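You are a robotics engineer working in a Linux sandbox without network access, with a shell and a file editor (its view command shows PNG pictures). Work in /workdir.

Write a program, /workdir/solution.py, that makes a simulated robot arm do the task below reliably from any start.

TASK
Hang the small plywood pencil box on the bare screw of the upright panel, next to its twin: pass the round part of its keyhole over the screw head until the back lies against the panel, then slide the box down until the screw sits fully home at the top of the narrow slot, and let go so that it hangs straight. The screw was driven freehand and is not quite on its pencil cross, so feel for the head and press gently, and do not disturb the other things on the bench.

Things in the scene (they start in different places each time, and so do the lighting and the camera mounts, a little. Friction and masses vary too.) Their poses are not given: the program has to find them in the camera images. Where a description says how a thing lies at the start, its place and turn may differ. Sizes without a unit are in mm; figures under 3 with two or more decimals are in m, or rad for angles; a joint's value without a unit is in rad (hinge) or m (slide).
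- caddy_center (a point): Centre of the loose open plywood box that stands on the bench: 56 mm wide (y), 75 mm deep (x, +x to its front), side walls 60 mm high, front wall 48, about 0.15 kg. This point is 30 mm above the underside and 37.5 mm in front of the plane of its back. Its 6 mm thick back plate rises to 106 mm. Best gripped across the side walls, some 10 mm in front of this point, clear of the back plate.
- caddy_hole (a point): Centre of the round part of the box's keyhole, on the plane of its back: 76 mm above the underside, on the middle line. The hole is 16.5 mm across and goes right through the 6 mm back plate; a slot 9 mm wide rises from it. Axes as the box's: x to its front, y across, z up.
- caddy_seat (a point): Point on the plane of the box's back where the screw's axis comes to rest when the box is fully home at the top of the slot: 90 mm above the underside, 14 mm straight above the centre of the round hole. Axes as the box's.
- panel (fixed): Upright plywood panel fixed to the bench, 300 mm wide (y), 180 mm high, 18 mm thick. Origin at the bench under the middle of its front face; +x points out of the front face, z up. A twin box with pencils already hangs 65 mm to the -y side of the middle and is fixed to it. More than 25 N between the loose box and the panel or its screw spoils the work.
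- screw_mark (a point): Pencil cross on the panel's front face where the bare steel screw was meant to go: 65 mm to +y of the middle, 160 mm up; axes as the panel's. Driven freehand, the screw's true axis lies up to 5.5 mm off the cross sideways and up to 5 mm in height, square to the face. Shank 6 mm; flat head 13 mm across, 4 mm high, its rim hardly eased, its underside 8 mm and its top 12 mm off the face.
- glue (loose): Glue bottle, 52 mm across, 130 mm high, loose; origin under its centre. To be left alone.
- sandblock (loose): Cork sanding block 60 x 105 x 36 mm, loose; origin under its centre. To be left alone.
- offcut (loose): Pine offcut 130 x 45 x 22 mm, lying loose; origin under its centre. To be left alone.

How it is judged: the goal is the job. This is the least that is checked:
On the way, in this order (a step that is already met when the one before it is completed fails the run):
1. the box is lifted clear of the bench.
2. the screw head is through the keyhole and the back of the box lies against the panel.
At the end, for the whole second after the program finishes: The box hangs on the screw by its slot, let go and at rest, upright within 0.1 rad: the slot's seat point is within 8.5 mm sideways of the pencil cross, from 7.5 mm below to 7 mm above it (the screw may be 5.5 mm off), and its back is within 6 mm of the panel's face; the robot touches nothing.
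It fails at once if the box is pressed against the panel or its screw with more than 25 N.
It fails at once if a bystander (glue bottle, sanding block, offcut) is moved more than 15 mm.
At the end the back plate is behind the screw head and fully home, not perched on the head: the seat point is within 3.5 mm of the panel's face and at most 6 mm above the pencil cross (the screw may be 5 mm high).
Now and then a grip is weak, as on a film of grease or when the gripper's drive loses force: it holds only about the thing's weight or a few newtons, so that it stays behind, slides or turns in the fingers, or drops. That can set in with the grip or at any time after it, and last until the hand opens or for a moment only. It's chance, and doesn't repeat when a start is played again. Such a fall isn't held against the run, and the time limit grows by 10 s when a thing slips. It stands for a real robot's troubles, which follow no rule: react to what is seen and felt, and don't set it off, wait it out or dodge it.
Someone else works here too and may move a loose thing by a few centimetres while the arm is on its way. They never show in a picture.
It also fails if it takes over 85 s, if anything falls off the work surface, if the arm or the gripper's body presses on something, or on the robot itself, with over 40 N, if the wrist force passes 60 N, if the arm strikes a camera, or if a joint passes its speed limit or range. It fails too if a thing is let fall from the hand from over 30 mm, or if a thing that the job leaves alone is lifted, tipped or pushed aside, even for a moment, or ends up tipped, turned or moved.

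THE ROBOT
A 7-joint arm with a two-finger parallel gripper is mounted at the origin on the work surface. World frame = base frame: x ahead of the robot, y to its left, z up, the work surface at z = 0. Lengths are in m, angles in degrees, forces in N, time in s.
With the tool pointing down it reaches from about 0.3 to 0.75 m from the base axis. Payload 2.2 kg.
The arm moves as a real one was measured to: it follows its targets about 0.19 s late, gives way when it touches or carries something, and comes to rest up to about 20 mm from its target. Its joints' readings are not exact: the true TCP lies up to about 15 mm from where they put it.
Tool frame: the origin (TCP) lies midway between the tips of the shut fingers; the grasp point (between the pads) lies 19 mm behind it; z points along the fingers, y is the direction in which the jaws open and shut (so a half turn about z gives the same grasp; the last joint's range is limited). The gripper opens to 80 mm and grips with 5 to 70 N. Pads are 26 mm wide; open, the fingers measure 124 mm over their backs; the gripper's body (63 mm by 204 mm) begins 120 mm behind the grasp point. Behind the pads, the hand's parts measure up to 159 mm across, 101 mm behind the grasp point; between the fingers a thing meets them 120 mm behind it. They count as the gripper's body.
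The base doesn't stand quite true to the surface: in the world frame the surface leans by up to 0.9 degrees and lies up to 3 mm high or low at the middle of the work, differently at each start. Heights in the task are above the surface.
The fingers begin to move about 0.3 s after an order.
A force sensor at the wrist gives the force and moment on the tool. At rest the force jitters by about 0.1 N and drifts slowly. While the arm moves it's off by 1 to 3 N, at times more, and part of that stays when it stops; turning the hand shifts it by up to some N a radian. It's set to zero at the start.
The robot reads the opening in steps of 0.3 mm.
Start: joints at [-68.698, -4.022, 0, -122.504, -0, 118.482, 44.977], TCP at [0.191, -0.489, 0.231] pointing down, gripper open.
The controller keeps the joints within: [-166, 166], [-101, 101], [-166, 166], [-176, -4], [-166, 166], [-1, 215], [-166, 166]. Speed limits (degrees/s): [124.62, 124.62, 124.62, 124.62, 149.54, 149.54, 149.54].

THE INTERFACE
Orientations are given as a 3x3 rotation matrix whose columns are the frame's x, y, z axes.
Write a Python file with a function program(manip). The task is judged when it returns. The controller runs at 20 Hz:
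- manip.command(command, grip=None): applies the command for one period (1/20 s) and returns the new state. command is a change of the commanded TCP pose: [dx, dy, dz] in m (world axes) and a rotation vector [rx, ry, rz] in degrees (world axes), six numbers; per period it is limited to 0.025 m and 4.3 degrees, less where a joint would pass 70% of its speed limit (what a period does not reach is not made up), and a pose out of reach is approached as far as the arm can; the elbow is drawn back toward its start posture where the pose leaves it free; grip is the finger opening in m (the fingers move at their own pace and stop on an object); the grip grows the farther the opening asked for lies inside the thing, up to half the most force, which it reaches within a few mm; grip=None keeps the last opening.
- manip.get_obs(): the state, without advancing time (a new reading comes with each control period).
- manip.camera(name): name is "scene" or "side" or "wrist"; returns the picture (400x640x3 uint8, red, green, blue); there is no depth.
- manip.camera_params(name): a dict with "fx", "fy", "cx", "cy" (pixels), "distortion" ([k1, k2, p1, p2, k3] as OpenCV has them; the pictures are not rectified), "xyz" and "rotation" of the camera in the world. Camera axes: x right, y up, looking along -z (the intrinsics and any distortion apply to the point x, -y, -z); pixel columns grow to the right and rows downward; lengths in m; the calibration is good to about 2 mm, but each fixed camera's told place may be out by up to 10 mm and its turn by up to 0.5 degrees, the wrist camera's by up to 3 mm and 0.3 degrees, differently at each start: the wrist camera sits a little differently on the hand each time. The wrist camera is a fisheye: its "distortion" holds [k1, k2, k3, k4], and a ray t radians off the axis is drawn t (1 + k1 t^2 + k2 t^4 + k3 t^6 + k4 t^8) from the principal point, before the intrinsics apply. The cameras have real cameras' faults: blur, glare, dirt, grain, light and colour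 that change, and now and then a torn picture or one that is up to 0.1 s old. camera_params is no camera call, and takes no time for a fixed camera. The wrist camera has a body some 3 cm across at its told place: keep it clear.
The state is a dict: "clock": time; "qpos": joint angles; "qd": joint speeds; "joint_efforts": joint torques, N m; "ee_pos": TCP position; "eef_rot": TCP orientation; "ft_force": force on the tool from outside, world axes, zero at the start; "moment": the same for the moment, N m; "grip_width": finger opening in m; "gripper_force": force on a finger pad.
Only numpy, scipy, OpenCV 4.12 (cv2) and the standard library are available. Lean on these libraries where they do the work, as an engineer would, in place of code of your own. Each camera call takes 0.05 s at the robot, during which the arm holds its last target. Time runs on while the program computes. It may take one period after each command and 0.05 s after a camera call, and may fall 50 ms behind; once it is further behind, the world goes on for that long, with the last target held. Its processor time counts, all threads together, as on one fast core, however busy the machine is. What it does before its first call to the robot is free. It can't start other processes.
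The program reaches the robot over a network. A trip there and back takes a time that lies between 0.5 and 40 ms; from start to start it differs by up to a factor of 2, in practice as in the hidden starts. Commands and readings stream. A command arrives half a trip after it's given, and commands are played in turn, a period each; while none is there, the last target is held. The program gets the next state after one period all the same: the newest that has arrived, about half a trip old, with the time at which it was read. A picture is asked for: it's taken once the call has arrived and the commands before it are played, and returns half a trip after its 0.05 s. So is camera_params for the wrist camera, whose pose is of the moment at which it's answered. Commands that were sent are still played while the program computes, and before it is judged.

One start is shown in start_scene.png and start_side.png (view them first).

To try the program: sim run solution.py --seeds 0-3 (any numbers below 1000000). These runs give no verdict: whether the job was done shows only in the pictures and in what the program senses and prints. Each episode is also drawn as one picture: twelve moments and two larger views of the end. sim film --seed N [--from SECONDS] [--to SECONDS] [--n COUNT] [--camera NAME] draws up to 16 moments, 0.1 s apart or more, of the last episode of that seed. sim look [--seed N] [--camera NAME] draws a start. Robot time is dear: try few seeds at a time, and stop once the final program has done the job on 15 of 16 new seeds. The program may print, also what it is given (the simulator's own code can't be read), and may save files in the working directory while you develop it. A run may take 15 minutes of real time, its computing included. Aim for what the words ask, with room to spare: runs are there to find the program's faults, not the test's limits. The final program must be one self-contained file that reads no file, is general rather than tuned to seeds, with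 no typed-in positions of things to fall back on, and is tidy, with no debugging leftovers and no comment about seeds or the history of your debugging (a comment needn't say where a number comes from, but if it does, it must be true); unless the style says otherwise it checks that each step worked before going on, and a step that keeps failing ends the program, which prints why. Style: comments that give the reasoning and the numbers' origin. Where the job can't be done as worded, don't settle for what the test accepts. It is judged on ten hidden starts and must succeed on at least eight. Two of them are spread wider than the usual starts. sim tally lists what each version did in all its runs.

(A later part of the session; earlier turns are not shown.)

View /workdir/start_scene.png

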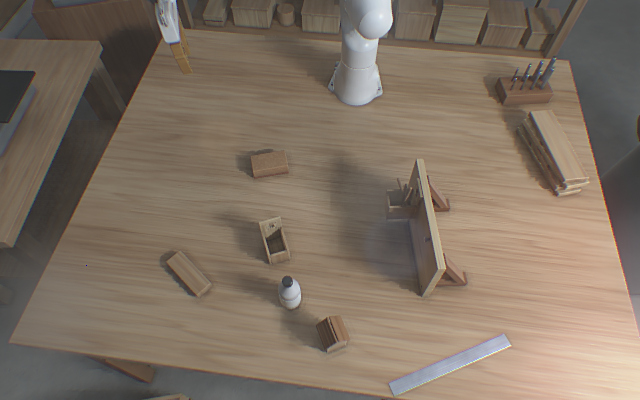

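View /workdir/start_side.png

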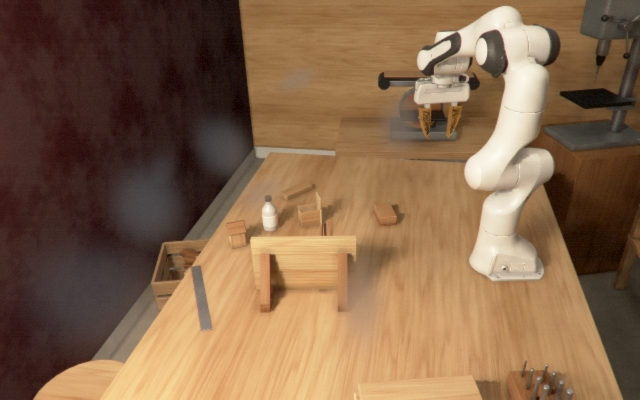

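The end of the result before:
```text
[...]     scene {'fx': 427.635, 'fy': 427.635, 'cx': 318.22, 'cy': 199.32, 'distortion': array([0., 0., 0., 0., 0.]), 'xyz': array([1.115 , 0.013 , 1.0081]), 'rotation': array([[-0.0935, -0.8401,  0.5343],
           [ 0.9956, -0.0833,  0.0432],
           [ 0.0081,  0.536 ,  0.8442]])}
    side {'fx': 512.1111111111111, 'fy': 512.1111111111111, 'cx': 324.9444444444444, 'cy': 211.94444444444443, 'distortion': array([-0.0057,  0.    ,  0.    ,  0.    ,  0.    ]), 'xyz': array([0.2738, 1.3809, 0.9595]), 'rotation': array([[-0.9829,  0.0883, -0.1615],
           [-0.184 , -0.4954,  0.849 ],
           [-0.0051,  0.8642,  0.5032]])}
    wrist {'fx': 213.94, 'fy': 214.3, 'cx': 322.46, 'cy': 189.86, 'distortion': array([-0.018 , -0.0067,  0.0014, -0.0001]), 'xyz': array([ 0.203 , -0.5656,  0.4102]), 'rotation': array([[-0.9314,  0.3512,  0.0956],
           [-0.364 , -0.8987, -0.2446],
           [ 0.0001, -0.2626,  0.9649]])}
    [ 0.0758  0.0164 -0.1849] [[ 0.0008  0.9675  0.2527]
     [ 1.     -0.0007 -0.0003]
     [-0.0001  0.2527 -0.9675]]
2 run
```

```bash
cd /workdir; cat > dev/geo.py <<'E'
import numpy as np, cv2
from scipy.spatial.transform import Rotation as Rot
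def fk(qd):
    q=np.radians(qd); a=[0,0,0,.0825,-.0825,0,.088]; d=[.333,0,.316,0,.384,0,0]; al=np.array([0,-1,1,1,-1,1,1])*np.pi/2
    T=np.eye(4)
    for i in range(7):
        c,s,ca,sa=np.cos(q[i]),np.sin(q[i]),np.cos(al[i]),np.sin(al[i])
        T=T@np.array([[c,-s,0,a[i]],[s*ca,c*ca,-sa,-sa*d[i]],[s*sa,c*sa,ca,ca*d[i]],[0,0,0,1]])
    return T
if __name__=='__main__':
    np.set_printoptions(precision=4,suppress=True)
    T=fk([ -68.6981,-3.6,0.0009,-122.6503,0,118.4633,44.9781])
    print(T[:3,:3].T@(np.array([ 0.19  , -0.4873,  0.226 ])-T[:3,3]))
    print(T[:3,:3].T@np.array([[ 0.3633, -0.9317, -0.0037],[-0.9316, -0.3633,  0.0095],[-0.0102,  0.    , -0.9999]]))
    def bp(c,R,u,v,z):
        d=np.array(R)@[(u-318.22)/427.6,-(v-199.3)/427.6,-1]; c=np.array(c); return c+d*(z-c[2])/d[2]
    c=[1.0982, 0.0236, 1.0607];R=[[-0.145 , -0.8465,  0.5122],[ 0.9893, -0.1329,  0.0603],[ 0.017 ,  0.5155,  0.8567]]
    print('s0',[bp(c,R,*a) for a in [(432,148,.18),(402,247,.18),(298,247,.05),(261,252,.13),(280,150,.036),(181,260,.02),(325,322,.04)]])
    c=[1.115 , 0.013 , 1.0081];R=[[-0.0935, -0.8401,  0.5343],[ 0.9956, -0.0833,  0.0432],[ 0.0081,  0.536 ,  0.8442]]
    print('s1',[bp(c,R,*a) for a in [(406,163,.18),(457,272,.18),(220,212,.05),(261,278,.13)]])
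E
python3 dev/geo.py
```

```text
[0.     0.     0.3123]
[[ 0.7073  0.7069  0.    ]
 [-0.7068  0.7074 -0.    ]
 [-0.      0.      1.    ]]
s0 [array([0.3713, 0.232 , 0.18  ]), array([0.6668, 0.167 , 0.18  ]), array([ 0.6443, -0.0783,  0.05  ]), array([ 0.7063, -0.1543,  0.13  ]), array([ 0.3326, -0.1868,  0.036 ]), array([ 0.7138, -0.3757,  0.02  ]), array([0.8222, 0.017 , 0.04  ])]
s1 [array([0.4658, 0.1731, 0.18  ]), array([0.7405, 0.2741, 0.18  ]), array([ 0.5727, -0.2865,  0.05  ]), array([ 0.7734, -0.1369,  0.13  ])]
```

```bash
cd /workdir; cat > dev/p1.py <<'E'
import numpy as np, cv2, pickle
from scipy.spatial.transform import Rotation as Rot
np.set_printoptions(precision=4,suppress=True,linewidth=150)
def down(yaw):
    c,s=np.cos(np.radians(yaw)),np.sin(np.radians(yaw)); return np.array([[c,s,0],[s,-c,0],[0,0,-1.]])
def program(m):
    log=[];pics=[]
    S={'p':np.array([0.191,-0.489,0.231]),'yaw':-68.675,'o':m.get_obs()}
    def step(dp=np.zeros(3),dy=0,g=None):
        S['o']=m.command([*dp,0,0,dy],g); S['p']=S['p']+dp; S['yaw']+=dy
        log.append(dict(S['o'],cp=S['p'].copy(),cy=S['yaw']))
    def move(p,yaw,T,w=.6):
        n=int(T*20); d=np.array(p)-S['p']; dy=yaw-S['yaw']
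        t=np.linspace(0,1,n+1); s=np.diff(t*t*(3-2*t))
        for k in s: step(d*k,dy*k)
        for _ in range(int(w*20)): step()
        o=S['o'];R=o['eef_rot']
        print(round(o['clock'],2),S['p'],(o['ee_pos']-S['p'])*1e3,np.degrees(Rot.from_matrix(R@down(S['yaw']).T).as_rotvec()),o['qpos'].round(1),o['ft_force'].round(2))
    def snap(n):
        im=m.camera(n); pics.append((n,im,m.camera_params(n),m.get_obs()))
    for i in range(3): snap('scene')
    snap('side')
    move([.5,-.15,.25],-68,2.5); snap('wrist');snap('wrist');snap('scene');snap('side')
    move([.64,-.08,.17],90,3.5); snap('wrist');snap('scene')
    move([.64,-.08,.12],90,1); snap('wrist')
    move([.64,-.08,.25],90,1)
    move([.56,.05,.25],-102,4); snap('wrist')
    move([.56,.05,.12],-102,1.5); snap('wrist')
    move([.575,.12,.11],-102,1); snap('wrist');snap('scene');snap('side')
    for d in ([.002,0,0],[.002,0,0],[.002,0,0],[-.002,0,0],[-.002,0,0],[-.002,0,0],[0,0,.002],[0,0,.002],[0,0,.002],[0,0,-.002],[0,0,-.002],[0,0,-.002],[0,-.002,0],[0,-.002,0],[0,-.002,0]):
        move(S['p']+d,-102,.1,.7)
    move([.56,.05,.25],-102,1.5)
    move([.56,.05,.25],-115,1,1.5)
    move([.56,.05,.25],-130,1,2)
    move([.56,.05,.25],-100,1,2)
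    move([.56,.05,.25],78,4); snap('wrist')
    move([.56,.05,.12],78,1.5); snap('wrist')
    move([.575,.11,.12],78,1.5); snap('wrist')
    pickle.dump((log,pics),open('data/p1.pkl','wb'))
E
sim run dev/p1.py --seeds 0; python3 -c "
import pickle,cv2,numpy as np
log,pics=pickle.load(open('data/p1.pkl','rb'))
im=[p[1][...,::-1] for p in pics if p[0]=='wrist'][1:]
im+= [im[0]*0]*(len(im)%2)
cv2.imwrite('m.png',np.vstack([np.hstack(im[i:i+2]) for i in range(0,len(im),2)]))"
```

View /workdir/m.png

```text
seed 0: ran (52.62 s, 0.07 s of it while the program computed)
  peaks (forces smoothed over 0.04 s; joint_speed as a share of its limit): {'wrist_N': 0.99, 'joint_speed': 0.7}
  printed:
    3.32 [ 0.5  -0.15  0.25] [-3.0045  2.1128 -8.1177] [ 0.6367 -0.3816  0.4637] [ -35.2   -6.1   17.7 -122.9    2.9  117.3   93.6] [ 0.07 -0.13 -0.14]
    7.65 [ 0.64 -0.08  0.17] [-9.0938  1.2228 -6.163 ] [ 0.2573  0.9678 -0.9108] [ -16.3   19.4   10.2 -101.8   -3.7  119.9  -48.9] [-0.41 -0.79 -0.03]
    9.38 [ 0.64 -0.08  0.12] [-4.4702 -2.3827 -5.3749] [-0.5185  1.2524 -0.5966] [ -12.2   23.5    5.7 -103.    -3.6  125.2  -49.3] [-0.37 -0.77  0.13]
    11.04 [ 0.64 -0.08  0.25] [-0.093  -3.535  -8.9019] [-0.8259  0.0083 -0.698 ] [-10.3  16.5   3.6 -94.4  -2.  110.9 -50.4] [-0.36 -0.73 -0.03]
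    15.64 [0.56 0.05 0.25] [ 0.6629 -6.0671 -8.2088] [-0.7139  1.597   0.7379] [   6.     3.3   -1.3 -111.7   -0.6  113.3  151.2] [ 0.23 -0.29 -0.08]
    17.81 [0.56 0.05 0.12] [-4.1969 -5.4676 -4.9307] [-0.7359  1.2659  0.8536] [   6.    10.5   -1.2 -122.2   -0.6  131.3  151.3] [ 0.05 -0.16 -0.22]
    19.48 [0.575 0.12  0.11 ] [-8.6268 -4.313  -5.2552] [-0.2208  0.9393  0.691 ] [  10.    14.2    1.6 -118.6   -0.6  131.9  158.2] [ 0.1  -0.19 -0.25]
    20.45 [0.577 0.12  0.11 ] [-8.446  -3.8806 -5.213 ] [-0.1943  0.8385  0.6857] [  10.    14.5    1.6 -118.2   -0.6  131.9  158.2] [0.14 0.07 0.04]
    21.25 [0.579 0.12  0.11 ] [-8.1134 -3.5053 -5.3476] [-0.1709  0.746   0.6744] [  10.    14.8    1.6 -117.8   -0.6  131.9  158.2] [ 0.16  0.01 -0.07]
    22.05 [0.581 0.12  0.11 ] [-7.6271 -3.7457 -5.4602] [-0.1727  0.6428  0.6096] [  10.1   15.1    1.4 -117.4   -0.6  131.9  158.2] [ 0.1   0.1  -0.04]
    22.85 [0.579 0.12  0.11 ] [-5.6711 -3.4931 -5.4625] [-0.2053  0.6366  0.6473] [  10.3   15.1    1.3 -117.4   -0.6  131.9  158.2] [ 0.26  0.21 -0.1 ]
    23.65 [0.577 0.12  0.11 ] [-3.7245 -3.235  -5.4595] [-0.2308  0.6317  0.6836] [  10.4   15.1    1.2 -117.4   -0.6  131.9  158.2] [ 0.11 -0.07 -0.13]
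    24.45 [0.575 0.12  0.11 ] [-1.797  -2.9188 -5.465 ] [-0.2479  0.6292  0.7221] [  10.5   15.1    1.2 -117.4   -0.6  131.9  158.2] [ 0.21 -0.06 -0.22]
    25.25 [0.575 0.12  0.112] [-1.7966 -2.9361 -7.4761] [-0.2625  0.6276  0.7255] [  10.5   15.1    1.1 -117.4   -0.6  131.9  158.2] [ 0.21 -0.1  -0.17]
    26.05 [0.575 0.12  0.114] [-1.7954 -2.9672 -9.4879] [-0.2735  0.6261  0.727 ] [  10.6   15.1    1.1 -117.4   -0.6  131.9  158.2] [ 0.17  0.   -0.07]
    26.85 [0.575 0.12  0.116] [ -1.7804  -3.0001 -11.4778] [-0.2816  0.6234  0.727 ] [  10.6   15.1    1.  -117.4   -0.6  131.9  158.2] [ 0.03  0.05 -0.12]
    27.65 [0.575 0.12  0.114] [-1.7787 -3.0242 -9.4801] [-0.2873  0.6226  0.7268] [  10.6   15.1    1.  -117.4   -0.6  131.9  158.2] [ 0.18 -0.08 -0.15]
    28.45 [0.575 0.12  0.112] [-1.7702 -3.0466 -7.4747] [-0.2919  0.6209  0.7259] [  10.7   15.1    1.  -117.4   -0.6  131.9  158.2] [ 0.08  0.04 -0.11]
    29.25 [0.575 0.12  0.11 ] [-1.7636 -3.067  -5.4736] [-0.2961  0.6197  0.7263] [  10.7   15.1    1.  -117.4   -0.6  131.9  158.2] [-0.02  0.1  -0.1 ]
    30.05 [0.575 0.118 0.11 ] [-1.4154 -2.8062 -5.479 ] [-0.3366  0.6131  0.5684] [  10.7   15.1    0.8 -117.4   -0.6  131.9  158.2] [ 0.19  0.21 -0.23]
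    30.85 [0.575 0.116 0.11 ] [-1.1074 -2.3554 -5.4782] [-0.373   0.6063  0.4281] [  10.7   15.1    0.7 -117.4   -0.6  131.9  158.2] [ 0.39  0.12 -0.06]
    31.65 [0.575 0.114 0.11 ] [-0.8026 -1.9442 -5.4978] [-0.4112  0.6011  0.2849] [  10.7   15.1    0.5 -117.4   -0.6  131.9  158.2] [ 0.37 -0.04 -0.11]
    33.75 [0.56 0.05 0.25] [  0.9576  -0.1142 -10.7426] [-0.6065  0.0349 -0.7033] [   7.8    2.2   -2.5 -113.8   -0.6  115.9  153.3] [ 0.38  0.04 -0.13]
    36.25 [0.56 0.05 0.25] [  1.12    -2.0465 -10.7424] [-0.6063  0.0466  0.9041] [   7.6    2.2   -2.5 -113.8   -0.6  115.9  164.5] [ 0.37 -0.07 -0.09]
    39.25 [0.56 0.05 0.25] [ -1.7837  -4.9228 -11.0027] [-0.1242  0.5805 10.1018] [  72.3    5.6  -69.4 -113.8    5.7  115.1  165.4] [ 0.23 -0.12  0.11]
    42.25 [0.56 0.05 0.25] [ -1.202    0.8104 -18.1814] [0.3643 1.376  9.26  ] [  34.5    3.7  -30.1 -113.3    2.5  115.1  139.1] [ 0.33  0.05 -0.04]
    46.85 [0.56 0.05 0.25] [ -0.2044   0.4881 -14.0406] [0.0758 0.9266 8.2832] [  10.5    2.8   -5.5 -113.3    0.4  115.2  -36.5] [-0.43 -0.74 -0.06]
    49.02 [0.56 0.05 0.12] [ -4.6045  -1.251  -10.4977] [-0.2548  0.5954  8.4131] [   8.    10.5   -3.  -123.3    0.4  133.2  -36.6] [-0.34 -0.61  0.14]
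    51.18 [0.575 0.11  0.12 ] [ -6.8045  -3.5573 -11.2732] [ 0.4167 -0.2227  9.7091] [  10.    13.     0.5 -120.     0.4  133.3  -32.5] [-0.51 -0.85  0.  ]
seed 0 drawn, picture: /workdir/pics/film_3_0.png
1 run
```

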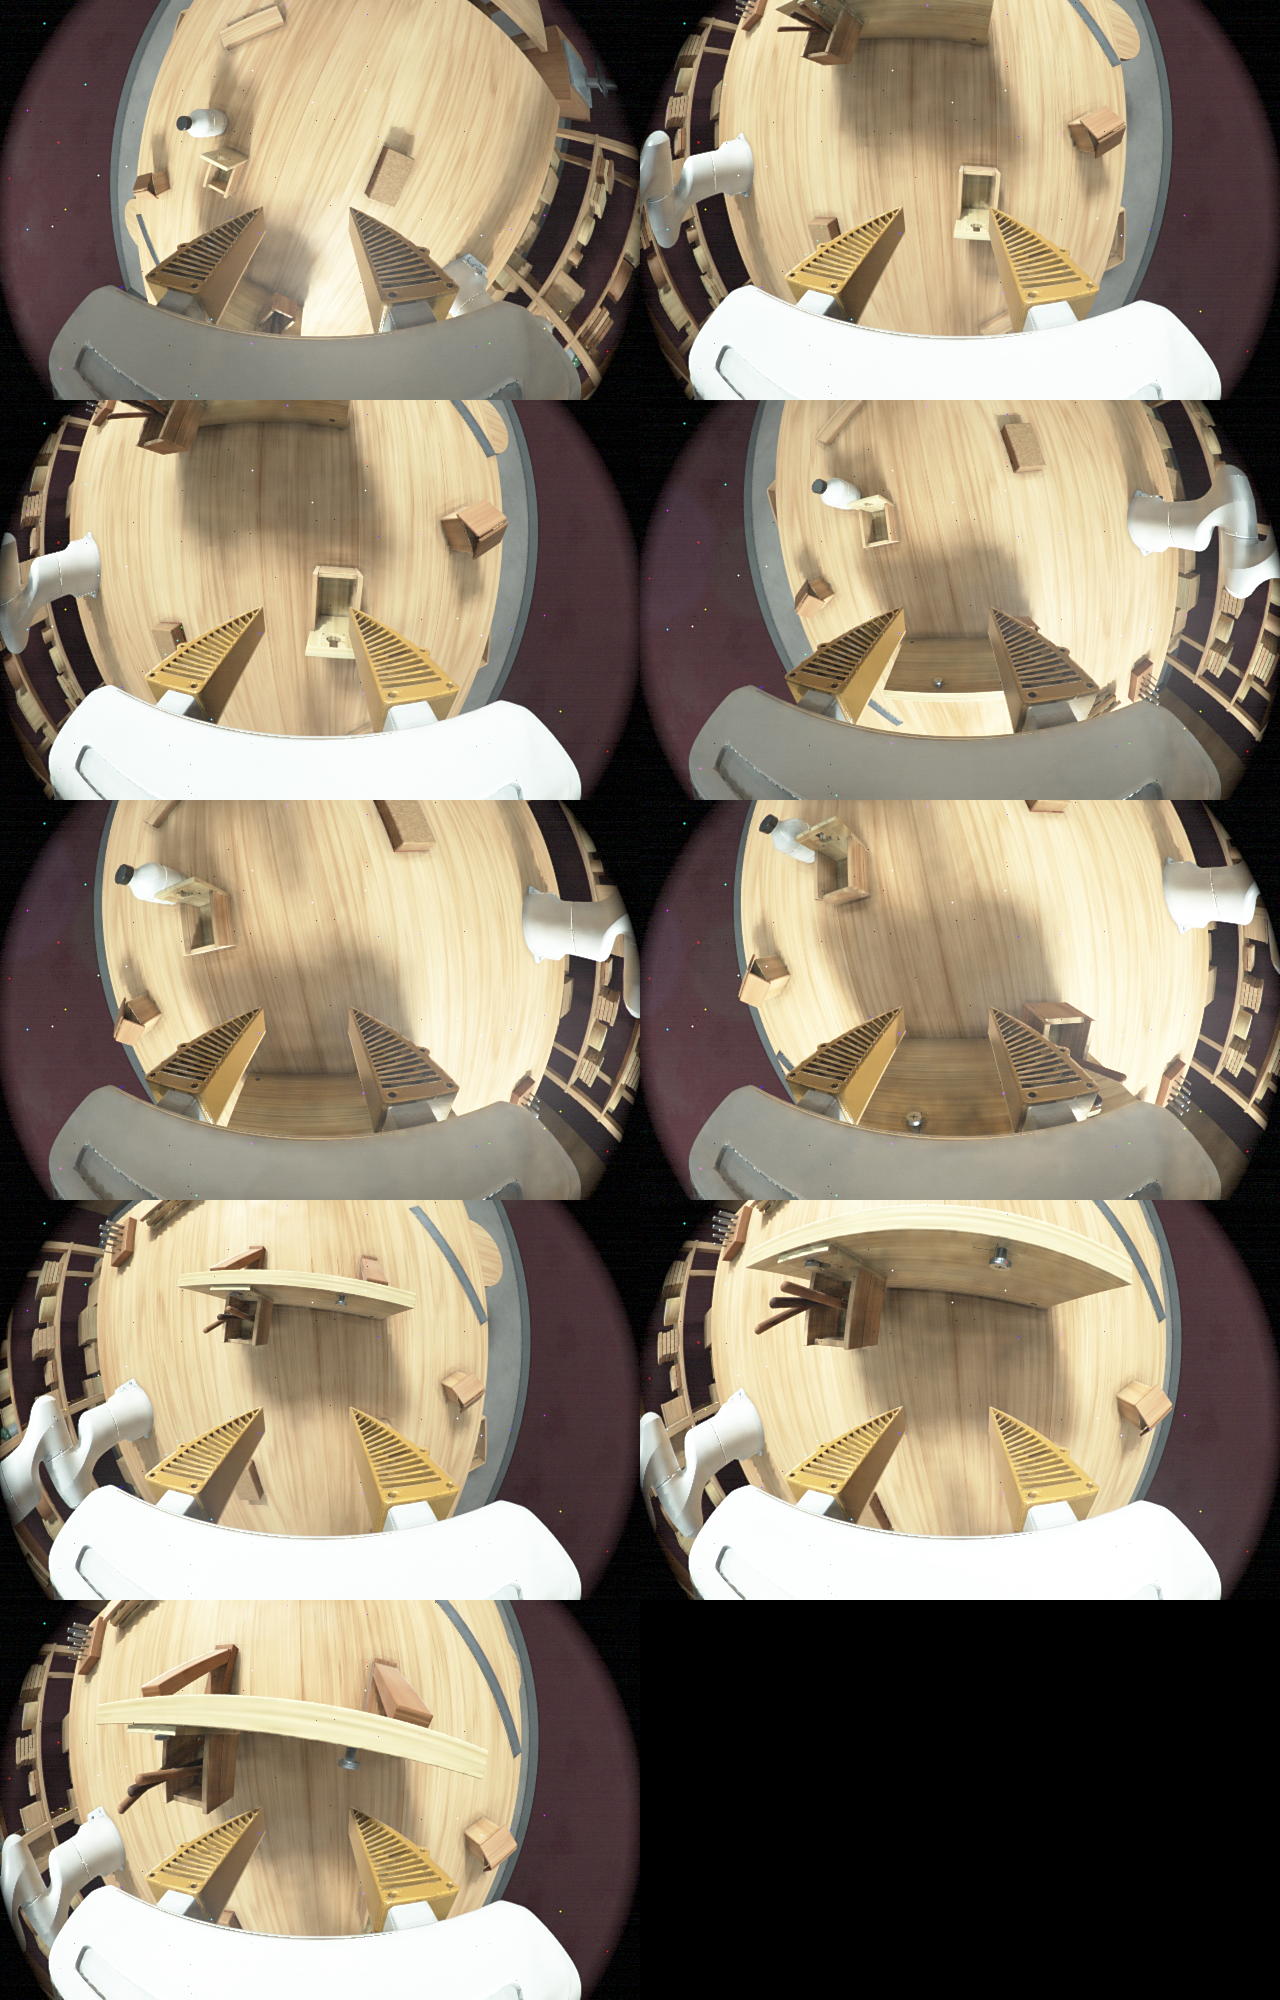

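```bash
cd /workdir; cat > dev/an1.py <<'E'
import pickle,cv2,numpy as np,sys
sys.path.insert(0,'dev')
from geo import *
from scipy.optimize import least_squares
np.set_printoptions(precision=2,suppress=True,linewidth=170)
log,pics=pickle.load(open('data/p1.pkl','rb'))
w=[p for p in pics if p[0]=='wrist']
def z(i,x,y,s=5,W=128,H=128): return cv2.resize(w[i][1][y:y+H,x:x+W,::-1],None,fx=s,fy=s,interpolation=cv2.INTER_CUBIC)
cv2.imwrite('m.png',np.vstack([np.hstack([z(3,270,150),z(6,130,0)]),np.hstack([z(8,295,0),z(9,285,70)]),np.hstack([z(8,110,20),z(9,110,95)])]))
E_=np.eye(4);E_[2,3]=.3123;E_[:3,:3]=Rot.from_euler('z',-45,degrees=True).as_matrix()
def down(yaw):
    c,s=np.cos(np.radians(yaw)),np.sin(np.radians(yaw)); return np.array([[c,s,0],[s,-c,0],[0,0,-1.]])
for k,o in enumerate(log):
    if o['clock']>34: break
    if k%6: continue
    def r(q):
        T=fk(q)@E_; return np.r_[T[:3,3]-o['cp'],.3*Rot.from_matrix(T[:3,:3]@down(o['cy']).T).as_rotvec(),1e-3*(q[2]-o['qpos'][2])]
    q=least_squares(r,o['qpos']).x
    print('%.2f'%o['clock'],q-o['qpos'],o['qd'].round(1),o['joint_efforts'],o['ft_force'])
E
python3 dev/an1.py
```

View /workdir/m.png

```text
0.27 [ 0.09 -0.46 -0.    0.09 -0.    0.04  0.09] [ 0.   0.   0.   0.  -0.1  0.1 -0. ] [ -0.06 -29.12  -0.14  23.68   0.57   2.7    0.04] [-0.01 -0.08 -0.07]
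0.57 [ 2.19 -2.23 -0.   -1.72  0.03  0.14  2.4 ] [ 1.5  0.   3.  -1.2  0.   0.   1.5] [  1.74 -30.47   1.65  23.14   0.86   2.4    0.49] [-0.65  0.11 -0.63]
0.87 [ 4.14 -4.64  0.   -3.69  0.38  0.17  4.63] [ 9.1 -8.   9.2 -8.6 -0.   0.1 16.6] [  1.6  -31.2    1.24  23.39   1.16   2.54   0.27] [-0.63 -0.98 -0.71]
1.17 [ 5.37 -4.6   0.   -3.47  0.96 -0.1   5.81] [ 13.3 -12.   12.8 -11.    3.4   0.   23.3] [  1.24 -28.2    0.65  23.19   1.43   2.36   0.35] [ 0.24 -0.38 -0.67]
1.47 [ 6.11 -3.09  0.   -1.74  0.95 -0.62  6.66] [16.9 -8.  14.7 -6.3  4.7 -0.  28. ] [  0.94 -25.66  -0.38  23.39   1.46   2.18   0.36] [ 0.05 -0.14 -0.4 ]
1.77 [ 5.94 -0.99  0.    0.49  0.65 -1.07  6.77] [18.3 -1.4 14.   0.   3.3  0.  30. ] [  0.69 -24.39  -1.21  23.86   1.5    2.11   0.27] [-0.23  1.62 -0.59]
2.07 [ 4.92  1.7   0.    3.43  0.17 -1.65  6.11] [17.2  0.6 10.7  4.4  0.   0.  28. ] [  0.34 -22.12  -1.8   25.34   1.34   2.11   0.32] [ 0.2  -0.34 -0.54]
2.37 [ 3.34  3.19  0.    4.52 -0.55 -1.95  4.74] [15.   9.5  5.1 11.   0.  -1.2 21.2] [ -0.   -22.36  -2.06  25.02   0.56   2.05   0.44] [-0.49  0.49 -0.35]
2.67 [ 1.41  1.99  0.    3.36 -1.16 -1.87  2.73] [10.   8.4  0.   8.7  0.  -1.4 11. ] [ -0.03 -24.7   -2.16  25.06  -0.18   2.     0.37] [ 0.17  0.41 -0.25]
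2.97 [ 0.02  0.54  0.    1.88 -0.97 -1.58  1.13] [ 6.1  1.8 -6.1  1.6 -1.  -0.7  1. ] [  0.28 -25.69  -2.5   25.13  -0.3    2.18   0.37] [0.18 0.39 0.2 ]
3.27 [ 0.24  0.41  0.    1.71 -0.98 -1.47  1.23] [ 6.4  0.2 -6.4  0.  -0.7 -0.2  0.4] [  0.79 -26.03  -1.96  25.18  -0.25   1.96   0.35] [ 0.06  0.05 -0.05]
3.80 [ 0.36  0.74  0.    1.89 -1.02 -1.32 -0.84] [ 4.8  0.5 -4.2  0.2 -1.4 -0.   0. ] [  1.05 -26.33  -1.64  25.28  -0.29   2.16  -0.06] [-0.13 -0.08 -0.06]
4.10 [ 0.48  1.45  0.    2.29 -0.96 -0.87 -5.69] [  7.1   3.2  -4.6   2.   -1.6   0.1 -19.6] [  0.67 -26.68  -1.68  25.17  -0.32   2.39  -0.38] [-0.03 -0.26  0.02]
4.40 [ 0.72  2.05  0.    2.61 -1.09 -0.21 -8.73] [  7.1   6.   -3.9   4.1  -1.8   0.  -36.1] [  0.87 -27.66  -1.26  25.11  -0.15   2.85  -0.43] [-0.98  0.34  0.11]
4.70 [  0.87   2.49   0.     2.83  -1.19   0.54 -10.96] [  6.8   8.   -2.6   5.8  -2.    0.4 -47.8] [  0.8  -29.03  -1.02  25.04  -0.21   3.28  -0.47] [-0.72 -0.89  0.3 ]
5.00 [  0.94   2.81   0.     3.13  -1.27   0.67 -12.46] [  5.9   9.6  -1.3   6.7  -2.1   2.6 -56.1] [  0.86 -30.58  -0.64  24.97  -0.21   3.25  -0.45] [ 0.27 -0.67  0.06]
5.30 [  0.96   2.99   0.     3.43  -1.34   0.55 -13.2 ] [  4.8  10.5  -0.    7.9  -2.4   2.3 -60.7] [  0.7  -32.22  -0.34  24.92  -0.23   3.29  -0.42] [ 0.04 -0.75 -0.4 ]
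5.60 [  0.97   3.05   0.     3.63  -1.37   0.4  -13.19] [  4.4  10.9   0.1   8.8  -2.5   1.7 -61.6] [  0.63 -34.     0.53  24.79  -0.21   3.29  -0.32] [-0.85 -0.1   0.58]
5.90 [  0.98   2.95   0.     3.69  -1.31   0.26 -12.42] [  3.9  10.6   0.    9.3  -2.6   1.  -58.8] [  0.66 -35.92   1.63  24.67  -0.14   3.18  -0.33] [-0.6  -1.79  0.87]
6.20 [  0.94   2.68   0.     3.56  -1.18   0.15 -10.93] [  2.9   9.7   0.6   8.9  -2.5   0.4 -52.2] [  0.64 -37.61   2.41  24.71  -0.11   3.15  -0.38] [-0.82 -0.72  0.42]
6.50 [ 0.79  2.23  0.    3.2  -1.08  0.1  -8.66] [  2.5   8.    0.4   7.8  -1.9   0.  -42. ] [  0.69 -38.98   2.78  24.64  -0.11   3.15  -0.37] [-1.6  -0.93 -0.47]
6.80 [ 0.58  1.59  0.    2.58 -0.99  0.05 -5.6 ] [  2.    5.6   0.    5.6  -0.9   0.  -28.2] [  0.5  -40.17   2.5   24.63  -0.16   3.14  -0.4 ] [-0.72 -1.06 -0.27]
7.10 [ 0.24  0.76  0.    1.73 -0.99  0.03 -1.8 ] [  1.6   2.4  -0.6   2.6   0.    0.1 -10.6] [  0.48 -40.83   1.55  24.63   0.     3.05  -0.27] [-0.26 -0.41  0.29]
7.40 [ 0.14  0.44  0.    1.36 -0.63  0.05 -0.7 ] [ 3.5 -0.  -3.9  0.5  0.   0.  -1.5] [  0.54 -40.96   1.55  24.53   0.4    3.11  -0.35] [-0.47 -0.75  0.21]
7.83 [ 0.08  0.37  0.    1.24 -0.04  0.13 -0.79] [ 1.8  0.  -1.8  0.1  0.1  0.1 -0.1] [  0.5  -41.26   1.34  24.53   0.76   3.01  -0.4 ] [-0.27 -0.56 -0.18]
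8.12 [ 0.05  0.99  0.    0.33  0.03  1.72 -0.75] [ 2.9  2.4 -3.3 -0.   0.1  2.5 -0.3] [  0.64 -40.13   1.19  23.28   1.02   3.22  -0.32] [-0.72 -0.61  0.49]
8.43 [-0.01  0.8   0.   -0.8   0.11  2.68 -0.75] [ 2.9  6.6 -3.3 -2.   0.   8.3 -0.1] [  0.44 -41.51   1.22  22.38   1.04   3.08  -0.27] [-0.44 -1.03  0.53]
8.72 [-0.   -0.    0.   -0.69  0.33  1.89 -0.84] [ 2.4  4.5 -2.8 -2.2 -0.   6.4 -0.2] [  0.45 -43.13   1.08  22.7    1.2    3.18  -0.36] [ 0.25 -0.71  0.22]
9.03 [-0.   -0.63  0.   -0.44  0.67  1.06 -1.  ] [ 1.9 -0.1 -2.1  0.1 -0.   0.4 -0.2] [  0.52 -43.33   1.01  22.53   1.41   3.2   -0.5 ] [-0.54 -0.92  0.23]
9.32 [-0.02 -0.65  0.   -0.44  0.84  1.   -1.07] [ 1.8  0.  -2.  -0.   0.8  0.1 -0.6] [  0.48 -43.32   0.85  22.62   1.53   3.25  -0.31] [-0.47 -0.76  0.12]
9.69 [ 0.   -2.09  0.    0.58  1.05 -1.45 -1.19] [ 1.1 -0.5 -1.2  0.2  0.9 -0.1 -0.6] [  0.46 -46.47   0.8   24.67   1.4    2.96  -0.38] [-0.43 -0.79 -0.33]
9.99 [ 0.05 -3.53  0.    2.83  1.24 -6.07 -1.3 ] [  1.2 -11.3  -1.1  10.6   1.7 -20.4  -1.1] [  0.6  -47.14   0.85  25.58   1.56   2.07  -0.48] [-1.22  0.7  -1.65]
10.29 [ 0.02 -1.67  0.    3.36  1.05 -5.11 -1.19] [  1.3 -10.2  -1.2  13.7   1.4 -22.9  -1. ] [  0.46 -42.66   0.2   24.75   1.57   1.92  -0.31] [-0.45 -1.25  0.81]
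10.59 [-0.03 -0.22  0.    1.22  0.88 -1.69 -1.07] [ 1.2 -0.9 -1.3  4.1  0.5 -4.9 -0.4] [  0.46 -41.     0.05  24.3    1.49   2.05  -0.41] [-0.33 -0.67  1.04]
10.89 [-0.03 -0.21  0.    1.02  0.9  -1.33 -1.05] [ 0.9 -0.1 -1.2 -0.   0.3 -0.2 -0.3] [  0.5  -41.7   -0.    24.94   1.6    2.01  -0.32] [-0.33 -0.84  0.03]
11.19 [ 0.01 -0.29  0.    0.92  0.9  -1.28 -0.23] [ 1.  -0.  -1.1  0.   0.5 -0.  -0. ] [  0.54 -41.78   0.09  25.09   1.61   2.03  -0.36] [-0.46 -0.67 -0.03]
11.49 [ 0.34 -0.86  0.    0.12  0.73 -1.04  4.95] [ 2.4 -0.  -2.2  0.   1.1 -0.1 14.1] [  0.93 -42.26   0.11  24.61   1.53   2.01   0.49] [-0.55 -0.71 -0.89]
11.79 [ 0.5  -1.87  0.   -1.3   0.72 -0.58  8.78] [ 4.7 -0.  -2.8 -0.   0.8 -0.1 35. ] [  0.68 -43.04  -0.11  23.82   1.67   2.04   0.43] [-0.73 -1.2   0.04]
12.09 [ 0.6  -2.9   0.   -2.62  0.74 -0.04 11.66] [ 5.7 -3.  -3.2 -4.1  0.8 -0.  49.9] [  0.63 -43.6   -0.38  24.04   1.57   2.33   0.42] [ 0.24 -0.61 -0.43]
12.39 [ 0.72 -3.18  0.   -3.14  0.75  0.56 13.85] [ 6.3 -5.1 -3.1 -6.4  0.7  0.  61.6] [  0.5  -42.64  -0.48  23.8    1.46   2.57   0.48] [-1.23 -0.01 -0.79]
12.69 [ 0.81 -3.26  0.   -3.38  0.76  1.16 15.34] [ 6.4 -5.4 -2.6 -7.   0.4  0.  69.8] [  0.57 -41.74  -0.75  23.85   1.59   2.97   0.39] [-0.99 -0.96 -0.16]
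12.99 [ 0.88 -3.29  0.   -3.51  0.77  1.72 16.14] [ 6.2 -5.5 -1.7 -7.3  0.2  0.7 74.8] [  0.62 -40.72  -0.8   23.77   1.51   3.25   0.54] [-0.62 -1.32 -0.05]
13.29 [ 0.9  -3.24  0.   -3.42  0.77  1.79 16.25] [ 5.4 -5.5 -0.8 -7.3 -0.   1.8 76.3] [  0.62 -39.68  -0.95  23.75   1.42   3.25   0.48] [-0.06 -0.2  -0.91]
13.59 [ 0.89 -3.13  0.   -3.21  0.74  1.74 15.65] [ 4.6 -5.2  0.  -6.9 -0.   1.6 74.2] [  0.56 -38.81  -0.85  23.71   1.42   3.38   0.5 ] [-0.07 -0.1  -0.99]
13.89 [ 0.87 -2.95  0.   -2.93  0.69  1.67 14.36] [ 4.2 -4.7 -0.  -6.   0.   1.4 68.6] [  0.57 -37.87  -0.63  23.67   1.38   3.22   0.45] [-0.39 -0.41 -0.33]
14.19 [ 0.85 -2.73  0.   -2.62  0.66  1.58 12.38] [ 3.5 -3.9  0.1 -4.9 -0.   1.  59.4] [  0.57 -37.2   -0.1   23.62   1.27   3.21   0.44] [-0.26  0.08 -0.16]
14.49 [ 0.79 -2.49  0.   -2.28  0.63  1.49  9.7 ] [ 2.9 -3.  -0.  -3.8 -0.   0.8 46.8] [  0.49 -36.37   0.46  23.56   1.21   3.05   0.34] [0.06 0.41 0.25]
14.79 [ 0.64 -2.21  0.   -1.92  0.61  1.39  6.27] [ 0.9 -2.   1.1 -2.4  0.1  0.6 30.8] [  0.59 -35.82   0.59  23.45   1.26   3.07   0.41] [ 0.19 -0.12  0.28]
15.09 [ 0.39 -1.91  0.   -1.53  0.6   1.29  2.2 ] [ 0.1 -0.8  0.5 -1.1 -0.   0.3 11.1] [  0.54 -35.6    0.49  23.58   1.23   3.1    0.29] [-0.2   0.29  0.06]
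15.39 [ 0.35 -1.8   0.   -1.39  0.6   1.24  0.95] [-0.  -0.1 -0.  -0.1 -0.1  0.1  0.9] [  0.39 -35.62   0.58  23.56   1.25   2.98   0.26] [ 0.21 -0.31  0.  ]
15.76 [ 0.35 -1.78  0.   -1.42  0.6   1.28  0.85] [0.  0.  0.1 0.  0.  0.1 0. ] [  0.42 -35.63   0.59  23.49   1.1    3.11   0.37] [ 0.41 -0.18 -0.01]
16.06 [ 0.33 -1.05  0.   -2.62  0.62  3.08  0.83] [-0.1 -0.   0.1 -5.6 -0.1  6.5  0.1] [  0.32 -33.98   0.79  22.83   1.28   3.07   0.35] [ 0.74 -0.3   0.45]
16.36 [ 0.31  0.54  0.   -2.64  0.67  4.44  0.78] [ -0.    3.    0.  -11.7   0.1  15.2   0. ] [  0.24 -32.21   0.62  22.72   1.24   3.06   0.35] [ 0.62 -0.8   0.08]
16.66 [ 0.3   1.19  0.   -2.05  0.74  4.49  0.71] [ 0.   8.6  0.  -9.8 -0.1 18.2  0.1] [  0.23 -33.53   0.62  22.54   1.18   3.08   0.35] [-0.09  0.11  0.36]
16.96 [ 0.29  0.91  0.   -1.28  0.81  3.51  0.64] [ 0.   8.6  0.1 -6.2  0.  14.6  0. ] [  0.1  -34.82   0.61  22.12   1.22   3.22   0.36] [-0.03 -0.6  -0.34]
17.26 [ 0.28 -0.27  0.   -0.52  0.84  1.63  0.6 ] [ 0.   4.2  0.  -1.7  0.   5.6  0.1] [  0.04 -36.1    0.67  21.87   1.24   3.09   0.31] [ 0.06 -0.24 -0.33]
17.56 [ 0.27 -0.66  0.   -0.42  0.84  1.1   0.58] [ 0.   0.  -0.  -0.  -0.   0.3  0. ] [ -0.17 -35.82   0.65  21.59   1.22   3.15   0.42] [ 0.01 -0.22 -0.16]
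17.93 [ 0.3  -0.63  0.   -0.39  0.83  1.08  0.62] [-0.1 -0.1  0.  -0.  -0.1  0.   0.1] [ -0.13 -35.67   0.65  21.46   1.12   3.19   0.4 ] [ 0.05 -0.12 -0.14]
18.23 [1.78 0.54 0.   0.81 0.76 0.99 2.09] [ 0.2  0.3  4.4 -0.  -0.   0.9  4.8] [  1.46 -35.01   1.6   22.09   1.12   3.1    0.4 ] [-0.2  -1.24 -0.09]
18.52 [2.24 1.91 0.   2.64 0.4  0.41 2.76] [ 7.   5.   4.   4.6  0.   0.6 10.7] [  1.02 -35.37   1.14  22.91   0.8    3.1    0.41] [-0.2  -0.44 -0.1 ]
18.82 [1.14 1.46 0.   2.31 0.08 0.2  1.85] [ 5.6  6.1  1.7  6.3 -0.  -0.   7.4] [  0.12 -36.69   0.58  22.82   0.64   3.08   0.27] [ 0.01  1.56 -0.05]
19.12 [0.24 0.36 0.   1.18 0.04 0.19 0.93] [-0.1  1.2 -0.1  1.3 -0.  -0.   0.1] [  0.22 -37.43   0.52  22.74   0.6    3.1    0.35] [ 0.15 -0.37  0.09]
19.43 [0.24 0.28 0.   1.05 0.04 0.19 0.92] [ 0.   0.  -0.1  0.1 -0.  -0.   0. ] [  0.24 -37.24   0.36  22.86   0.64   3.03   0.45] [ 0.09  0.12 -0.16]
19.90 [0.2  0.5  0.   1.35 0.03 0.05 0.88] [ 0.   0.9  0.1  1.4 -0.   0.   0. ] [  0.32 -37.23   0.12  22.8    0.61   2.77   0.45] [-0.27 -0.18 -0.04]
20.20 [0.2  0.33 0.   1.14 0.03 0.05 0.88] [-0.   0.2 -0.1  0.2 -0.   0.  -0. ] [  0.44 -37.4   -0.08  22.96   0.76   2.84   0.34] [ 0.2  -0.02  0.08]
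20.50 [ 0.18  0.46  0.    1.34  0.02 -0.02  0.87] [-0.1 -0.  -0.  -0.1 -0.   0.   0.1] [  0.41 -37.51  -0.16  22.82   0.64   2.82   0.31] [ 0.21  0.   -0.  ]
20.80 [ 0.16  0.43  0.    1.28  0.02 -0.09  0.85] [-0.   0.8 -0.   0.9 -0.   0.  -0. ] [  0.48 -37.59  -0.41  22.76   0.71   2.88   0.25] [ 0.17 -0.09  0.09]
21.10 [ 0.16  0.31  0.    1.17  0.02 -0.09  0.85] [-0.   0.1 -0.   0.1 -0.   0.   0. ] [  0.54 -37.62  -0.33  22.81   0.82   2.83   0.37] [0.01 0.07 0.15]
21.40 [ 0.15  0.6   0.    1.58  0.01 -0.23  0.81] [ 0.   0.4 -0.2  0.7  0.  -0.1  0.1] [  0.55 -37.63  -0.46  23.07   0.92   2.79   0.31] [-0.01  0.29 -0.04]
21.70 [ 0.2   0.36  0.    1.25  0.03 -0.23  0.8 ] [-0.   0.5 -0.1  0.4 -0.  -0.  -0. ] [  0.64 -37.78  -0.26  22.99   0.92   2.67   0.27] [ 0.03 -0.03 -0.24]
22.00 [ 0.2   0.31  0.    1.21  0.05 -0.23  0.79] [ 0.2  0.1 -0.2  0.  -0.  -0.1  0. ] [  0.69 -37.77  -0.43  22.93   0.91   2.59   0.36] [ 0.09  0.17 -0.02]
22.30 [ 0.21  0.01  0.    0.76  0.07 -0.09  0.81] [ 0.3 -0.  -0.2 -0.1 -0.   0.   0. ] [  0.84 -38.03  -0.38  22.41   0.76   2.68   0.34] [ 0.12  0.27 -0.13]
22.60 [ 0.19  0.01  0.    0.76  0.09 -0.09  0.8 ] [ 0.1 -0.  -0.2 -0.  -0.1  0.   0.1] [  0.57 -37.96  -0.31  22.51   0.83   2.74   0.22] [ 0.07  0.21 -0.02]
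22.90 [ 0.21 -0.14  0.    0.54  0.11 -0.02  0.81] [ 0.1  0.  -0.1  0.   0.   0.  -0. ] [  0.72 -37.94  -0.33  22.5    0.91   2.65   0.3 ] [ 0.19  0.12 -0.13]
23.20 [ 0.2  -0.29  0.    0.32  0.13  0.05  0.82] [ 0.2  0.  -0.1 -0.1  0.1  0.  -0. ] [  0.62 -38.11  -0.4   21.99   0.92   2.69   0.3 ] [-0.02  0.14 -0.06]
23.50 [ 0.19 -0.29  0.    0.32  0.14  0.05  0.81] [ 0.1 -0.1 -0.1 -0.   0.   0.  -0. ] [  0.7  -38.08  -0.39  22.04   1.02   2.64   0.4 ] [ 0.2   0.16 -0.13]
23.80 [ 0.23 -0.59  0.   -0.11  0.16  0.19  0.83] [ 0.2 -0.  -0.  -0.   0.   0.1  0. ] [  0.8  -38.22  -0.37  21.58   0.9    2.57   0.26] [ 0.2   0.07 -0.02]
24.10 [ 0.19 -0.59  0.   -0.11  0.16  0.19  0.83] [ 0.1 -0.  -0.1 -0.1  0.   0.   0. ] [  0.74 -38.12  -0.34  21.62   0.96   2.64   0.36] [ 0.14  0.02 -0.19]
24.40 [ 0.19 -0.59  0.   -0.11  0.17  0.19  0.82] [-0.  -0.  -0.1  0.   0.1 -0.1  0.1] [  0.76 -38.19  -0.49  21.57   0.92   2.62   0.21] [ 0.19 -0.04 -0.25]
24.70 [ 0.19 -0.76  0.   -0.03  0.19 -0.06  0.81] [ 0.   0.1 -0.1 -0.  -0.  -0.  -0. ] [  0.6  -38.81  -0.46  22.07   0.9    2.5    0.34] [ 0.1   0.01 -0.27]
25.00 [ 0.19 -0.76  0.   -0.03  0.2  -0.06  0.81] [ 0.1  0.  -0.1 -0.   0.1 -0.1 -0. ] [  0.77 -38.72  -0.42  21.98   0.96   2.59   0.27] [ 0.06  0.02 -0.15]
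25.30 [ 0.19 -0.85  0.    0.01  0.21 -0.19  0.8 ] [ 0.1  0.1  0.  -0.  -0.   0.  -0. ] [  0.73 -38.74  -0.34  21.83   0.92   2.59   0.37] [ 0.21 -0.04 -0.15]
25.60 [ 0.19 -0.94  0.    0.05  0.21 -0.32  0.8 ] [ 0.1 -0.  -0.1 -0.1  0.   0.1 -0. ] [  0.75 -39.26  -0.42  22.28   0.94   2.57   0.43] [ 0.11 -0.1  -0.1 ]
25.90 [ 0.19 -0.94  0.    0.05  0.22 -0.32  0.79] [ 0.   0.  -0.1  0.   0.  -0.1 -0. ] [  0.75 -39.36  -0.41  22.46   0.81   2.55   0.24] [ 0.12  0.09 -0.08]
26.20 [ 0.19 -1.11  0.    0.13  0.23 -0.57  0.79] [ 0.1  0.  -0.1  0.  -0.1 -0.   0. ] [  0.76 -39.73  -0.4   22.64   1.     2.52   0.31] [ 0.07 -0.06 -0.19]
26.50 [ 0.19 -1.11  0.    0.13  0.23 -0.58  0.78] [ 0.1  0.  -0.   0.   0.   0.  -0. ] [  0.76 -39.96  -0.38  22.69   0.89   2.54   0.37] [ 0.12  0.   -0.05]
26.80 [ 0.19 -1.11  0.    0.13  0.24 -0.58  0.78] [ 0.1  0.  -0.   0.  -0.  -0.   0.1] [  0.72 -39.99  -0.44  22.77   0.92   2.5    0.28] [ 0.1  -0.15 -0.18]
27.10 [ 0.19 -0.94  0.    0.05  0.23 -0.32  0.78] [ 0.1 -0.  -0.  -0.  -0.  -0.  -0. ] [  0.83 -39.41  -0.41  22.35   0.92   2.55   0.37] [ 0.14 -0.03 -0.13]
27.40 [ 0.19 -0.94  0.    0.05  0.24 -0.32  0.78] [ 0.  -0.   0.   0.1  0.   0.  -0. ] [  0.64 -39.34  -0.43  22.39   0.89   2.54   0.28] [ 0.18 -0.1  -0.11]
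27.70 [ 0.19 -0.85  0.    0.01  0.24 -0.19  0.78] [ 0.1  0.  -0.  -0.  -0.1 -0.   0. ] [  0.67 -39.32  -0.55  22.29   0.88   2.56   0.29] [ 0.18 -0.12 -0.15]
28.00 [ 0.19 -0.76  0.   -0.03  0.24 -0.06  0.78] [ 0.   0.  -0.   0.1 -0.  -0.1 -0. ] [  0.73 -38.75  -0.42  21.93   0.93   2.57   0.34] [ 0.15 -0.02 -0.11]
28.30 [ 0.19 -0.76  0.   -0.03  0.24 -0.06  0.78] [ 0.1 -0.  -0.1  0.1  0.  -0.   0. ] [  0.72 -38.73  -0.45  22.03   0.93   2.65   0.28] [ 0.14  0.06 -0.12]
28.60 [ 0.19 -0.59  0.   -0.11  0.24  0.19  0.78] [-0.   0.   0.1  0.1  0.1  0.1 -0.1] [  0.8  -38.36  -0.48  21.71   1.01   2.7    0.25] [ 0.27  0.04 -0.12]
28.90 [ 0.19 -0.59  0.   -0.11  0.24  0.19  0.78] [-0.  0. -0. -0.  0.  0. -0.] [  0.71 -38.21  -0.39  21.61   1.01   2.57   0.29] [ 0.13 -0.12 -0.09]
29.20 [ 0.19 -0.59  0.   -0.11  0.24  0.19  0.78] [ 0.1  0.  -0.  -0.1  0.  -0.   0. ] [  0.8  -38.23  -0.31  21.6    0.96   2.57   0.3 ] [ 0.18 -0.07 -0.05]
29.50 [ 0.07 -0.65  0.   -0.2   0.27  0.22  0.57] [-0.   0.1 -0.7  0.   0.  -0.  -0. ] [  0.65 -38.27  -0.41  21.46   0.88   2.51   0.18] [-0.01  0.39 -0.01]
29.80 [ 0.16 -0.65  0.   -0.2   0.3   0.22  0.55] [-0.   0.  -0.   0.  -0.1  0.   0. ] [  0.63 -38.25  -0.38  21.45   0.96   2.53   0.14] [ 0.06 -0.   -0.1 ]
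30.10 [ 0.06 -0.68  0.   -0.25  0.3   0.23  0.45] [-0.1  0.  -0.1 -0.   0.   0.   0.1] [  0.61 -38.32  -0.41  21.5    0.95   2.67   0.26] [ 0.19  0.06 -0.07]
30.40 [ 0.09 -0.71  0.   -0.29  0.34  0.25  0.33] [ 0.   0.1 -0.4 -0.   0.  -0.  -0. ] [  0.48 -38.32  -0.33  21.45   0.93   2.59   0.15] [ 0.39  0.03 -0.12]
30.70 [ 0.1  -0.71  0.   -0.29  0.34  0.25  0.32] [ 0.1 -0.   0.  -0.  -0.  -0.  -0. ] [  0.41 -38.31  -0.57  21.45   0.89   2.61   0.21] [ 0.27  0.12 -0.1 ]
31.00 [-0.08 -0.77  0.   -0.38  0.35  0.28  0.13] [-0.1 -0.  -0.3 -0.1  0.  -0.1  0. ] [  0.02 -38.4   -0.69  21.3    0.94   2.73   0.13] [0.19 0.15 0.06]
31.30 [ 0.06 -0.77  0.   -0.38  0.4   0.28  0.1 ] [-0.   0.  -0.1 -0.   0.   0.  -0.1] [  0.37 -38.26  -0.43  21.39   0.91   2.7   -0.01] [0.26 0.12 0.06]
31.60 [ 0.06 -0.77  0.   -0.38  0.4   0.28  0.1 ] [ 0.  -0.   0.   0.1 -0.   0.   0. ] [  0.28 -38.25  -0.44  21.43   0.96   2.63   0.12] [ 0.36 -0.   -0.09]
31.90 [-0.35 -1.97  0.   -0.39  0.42 -0.92 -0.35] [ 0.   0.  -0.6  0.  -0.   0.  -0. ] [ -0.16 -39.88  -0.74  22.16   0.87   2.48   0.01] [ 0.25  0.2  -0.28]
32.20 [-1.1  -4.31  0.   -0.03  0.6  -3.95 -1.83] [ -0.1 -10.1  -3.5   0.1  -0.   -9.7  -1. ] [ -1.13 -41.39  -0.85  23.71   0.88   2.06  -0.42] [ 0.32  0.13 -0.97]
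32.50 [-1.41 -4.07  0.    0.84  0.69 -4.7  -2.45] [ -3.6 -15.2  -2.7   2.8   0.1 -17.6  -6. ] [ -1.09 -38.38  -0.77  23.97   0.99   1.99  -0.23] [0.68 1.41 0.59]
32.80 [-1.18 -2.86  0.    1.5   0.66 -4.23 -2.23] [ -3.3 -11.7  -2.4   5.   -0.  -16.5  -5.7] [ -0.73 -36.2   -0.73  24.44   0.9    1.89  -0.36] [ 0.16 -0.26  0.3 ]
33.10 [-0.65 -1.45  0.    1.26  0.63 -2.64 -1.66] [-2.2 -6.  -1.1  4.1 -0.  -9.7 -3.4] [ -0.56 -34.39  -0.5   24.53   1.04   2.01  -0.31] [0.22 0.53 0.68]
33.40 [-0.26 -0.67  0.    0.75  0.63 -1.39 -1.23] [ 0.   0.1  0.1 -0.  -0.  -0.4 -0.1] [ -0.73 -34.33  -0.51  24.95   0.87   1.88  -0.29] [ 0.43  0.27 -0.07]
33.70 [-0.26 -0.67  0.    0.75  0.63 -1.33 -1.22] [-0.   0.1  0.  -0.1  0.1  0.  -0. ] [ -0.8  -34.13  -0.33  24.85   0.86   1.95  -0.38] [ 0.41  0.07 -0.04]
34.00 [-0.24 -0.67  0.    0.75  0.63 -1.33  0.82] [-0.3 -0.   0.  -0.   0.   0.  -0. ] [ -1.05 -34.29  -0.42  24.87   0.99   1.97   0.01] [ 0.41 -0.03  0.12]
```

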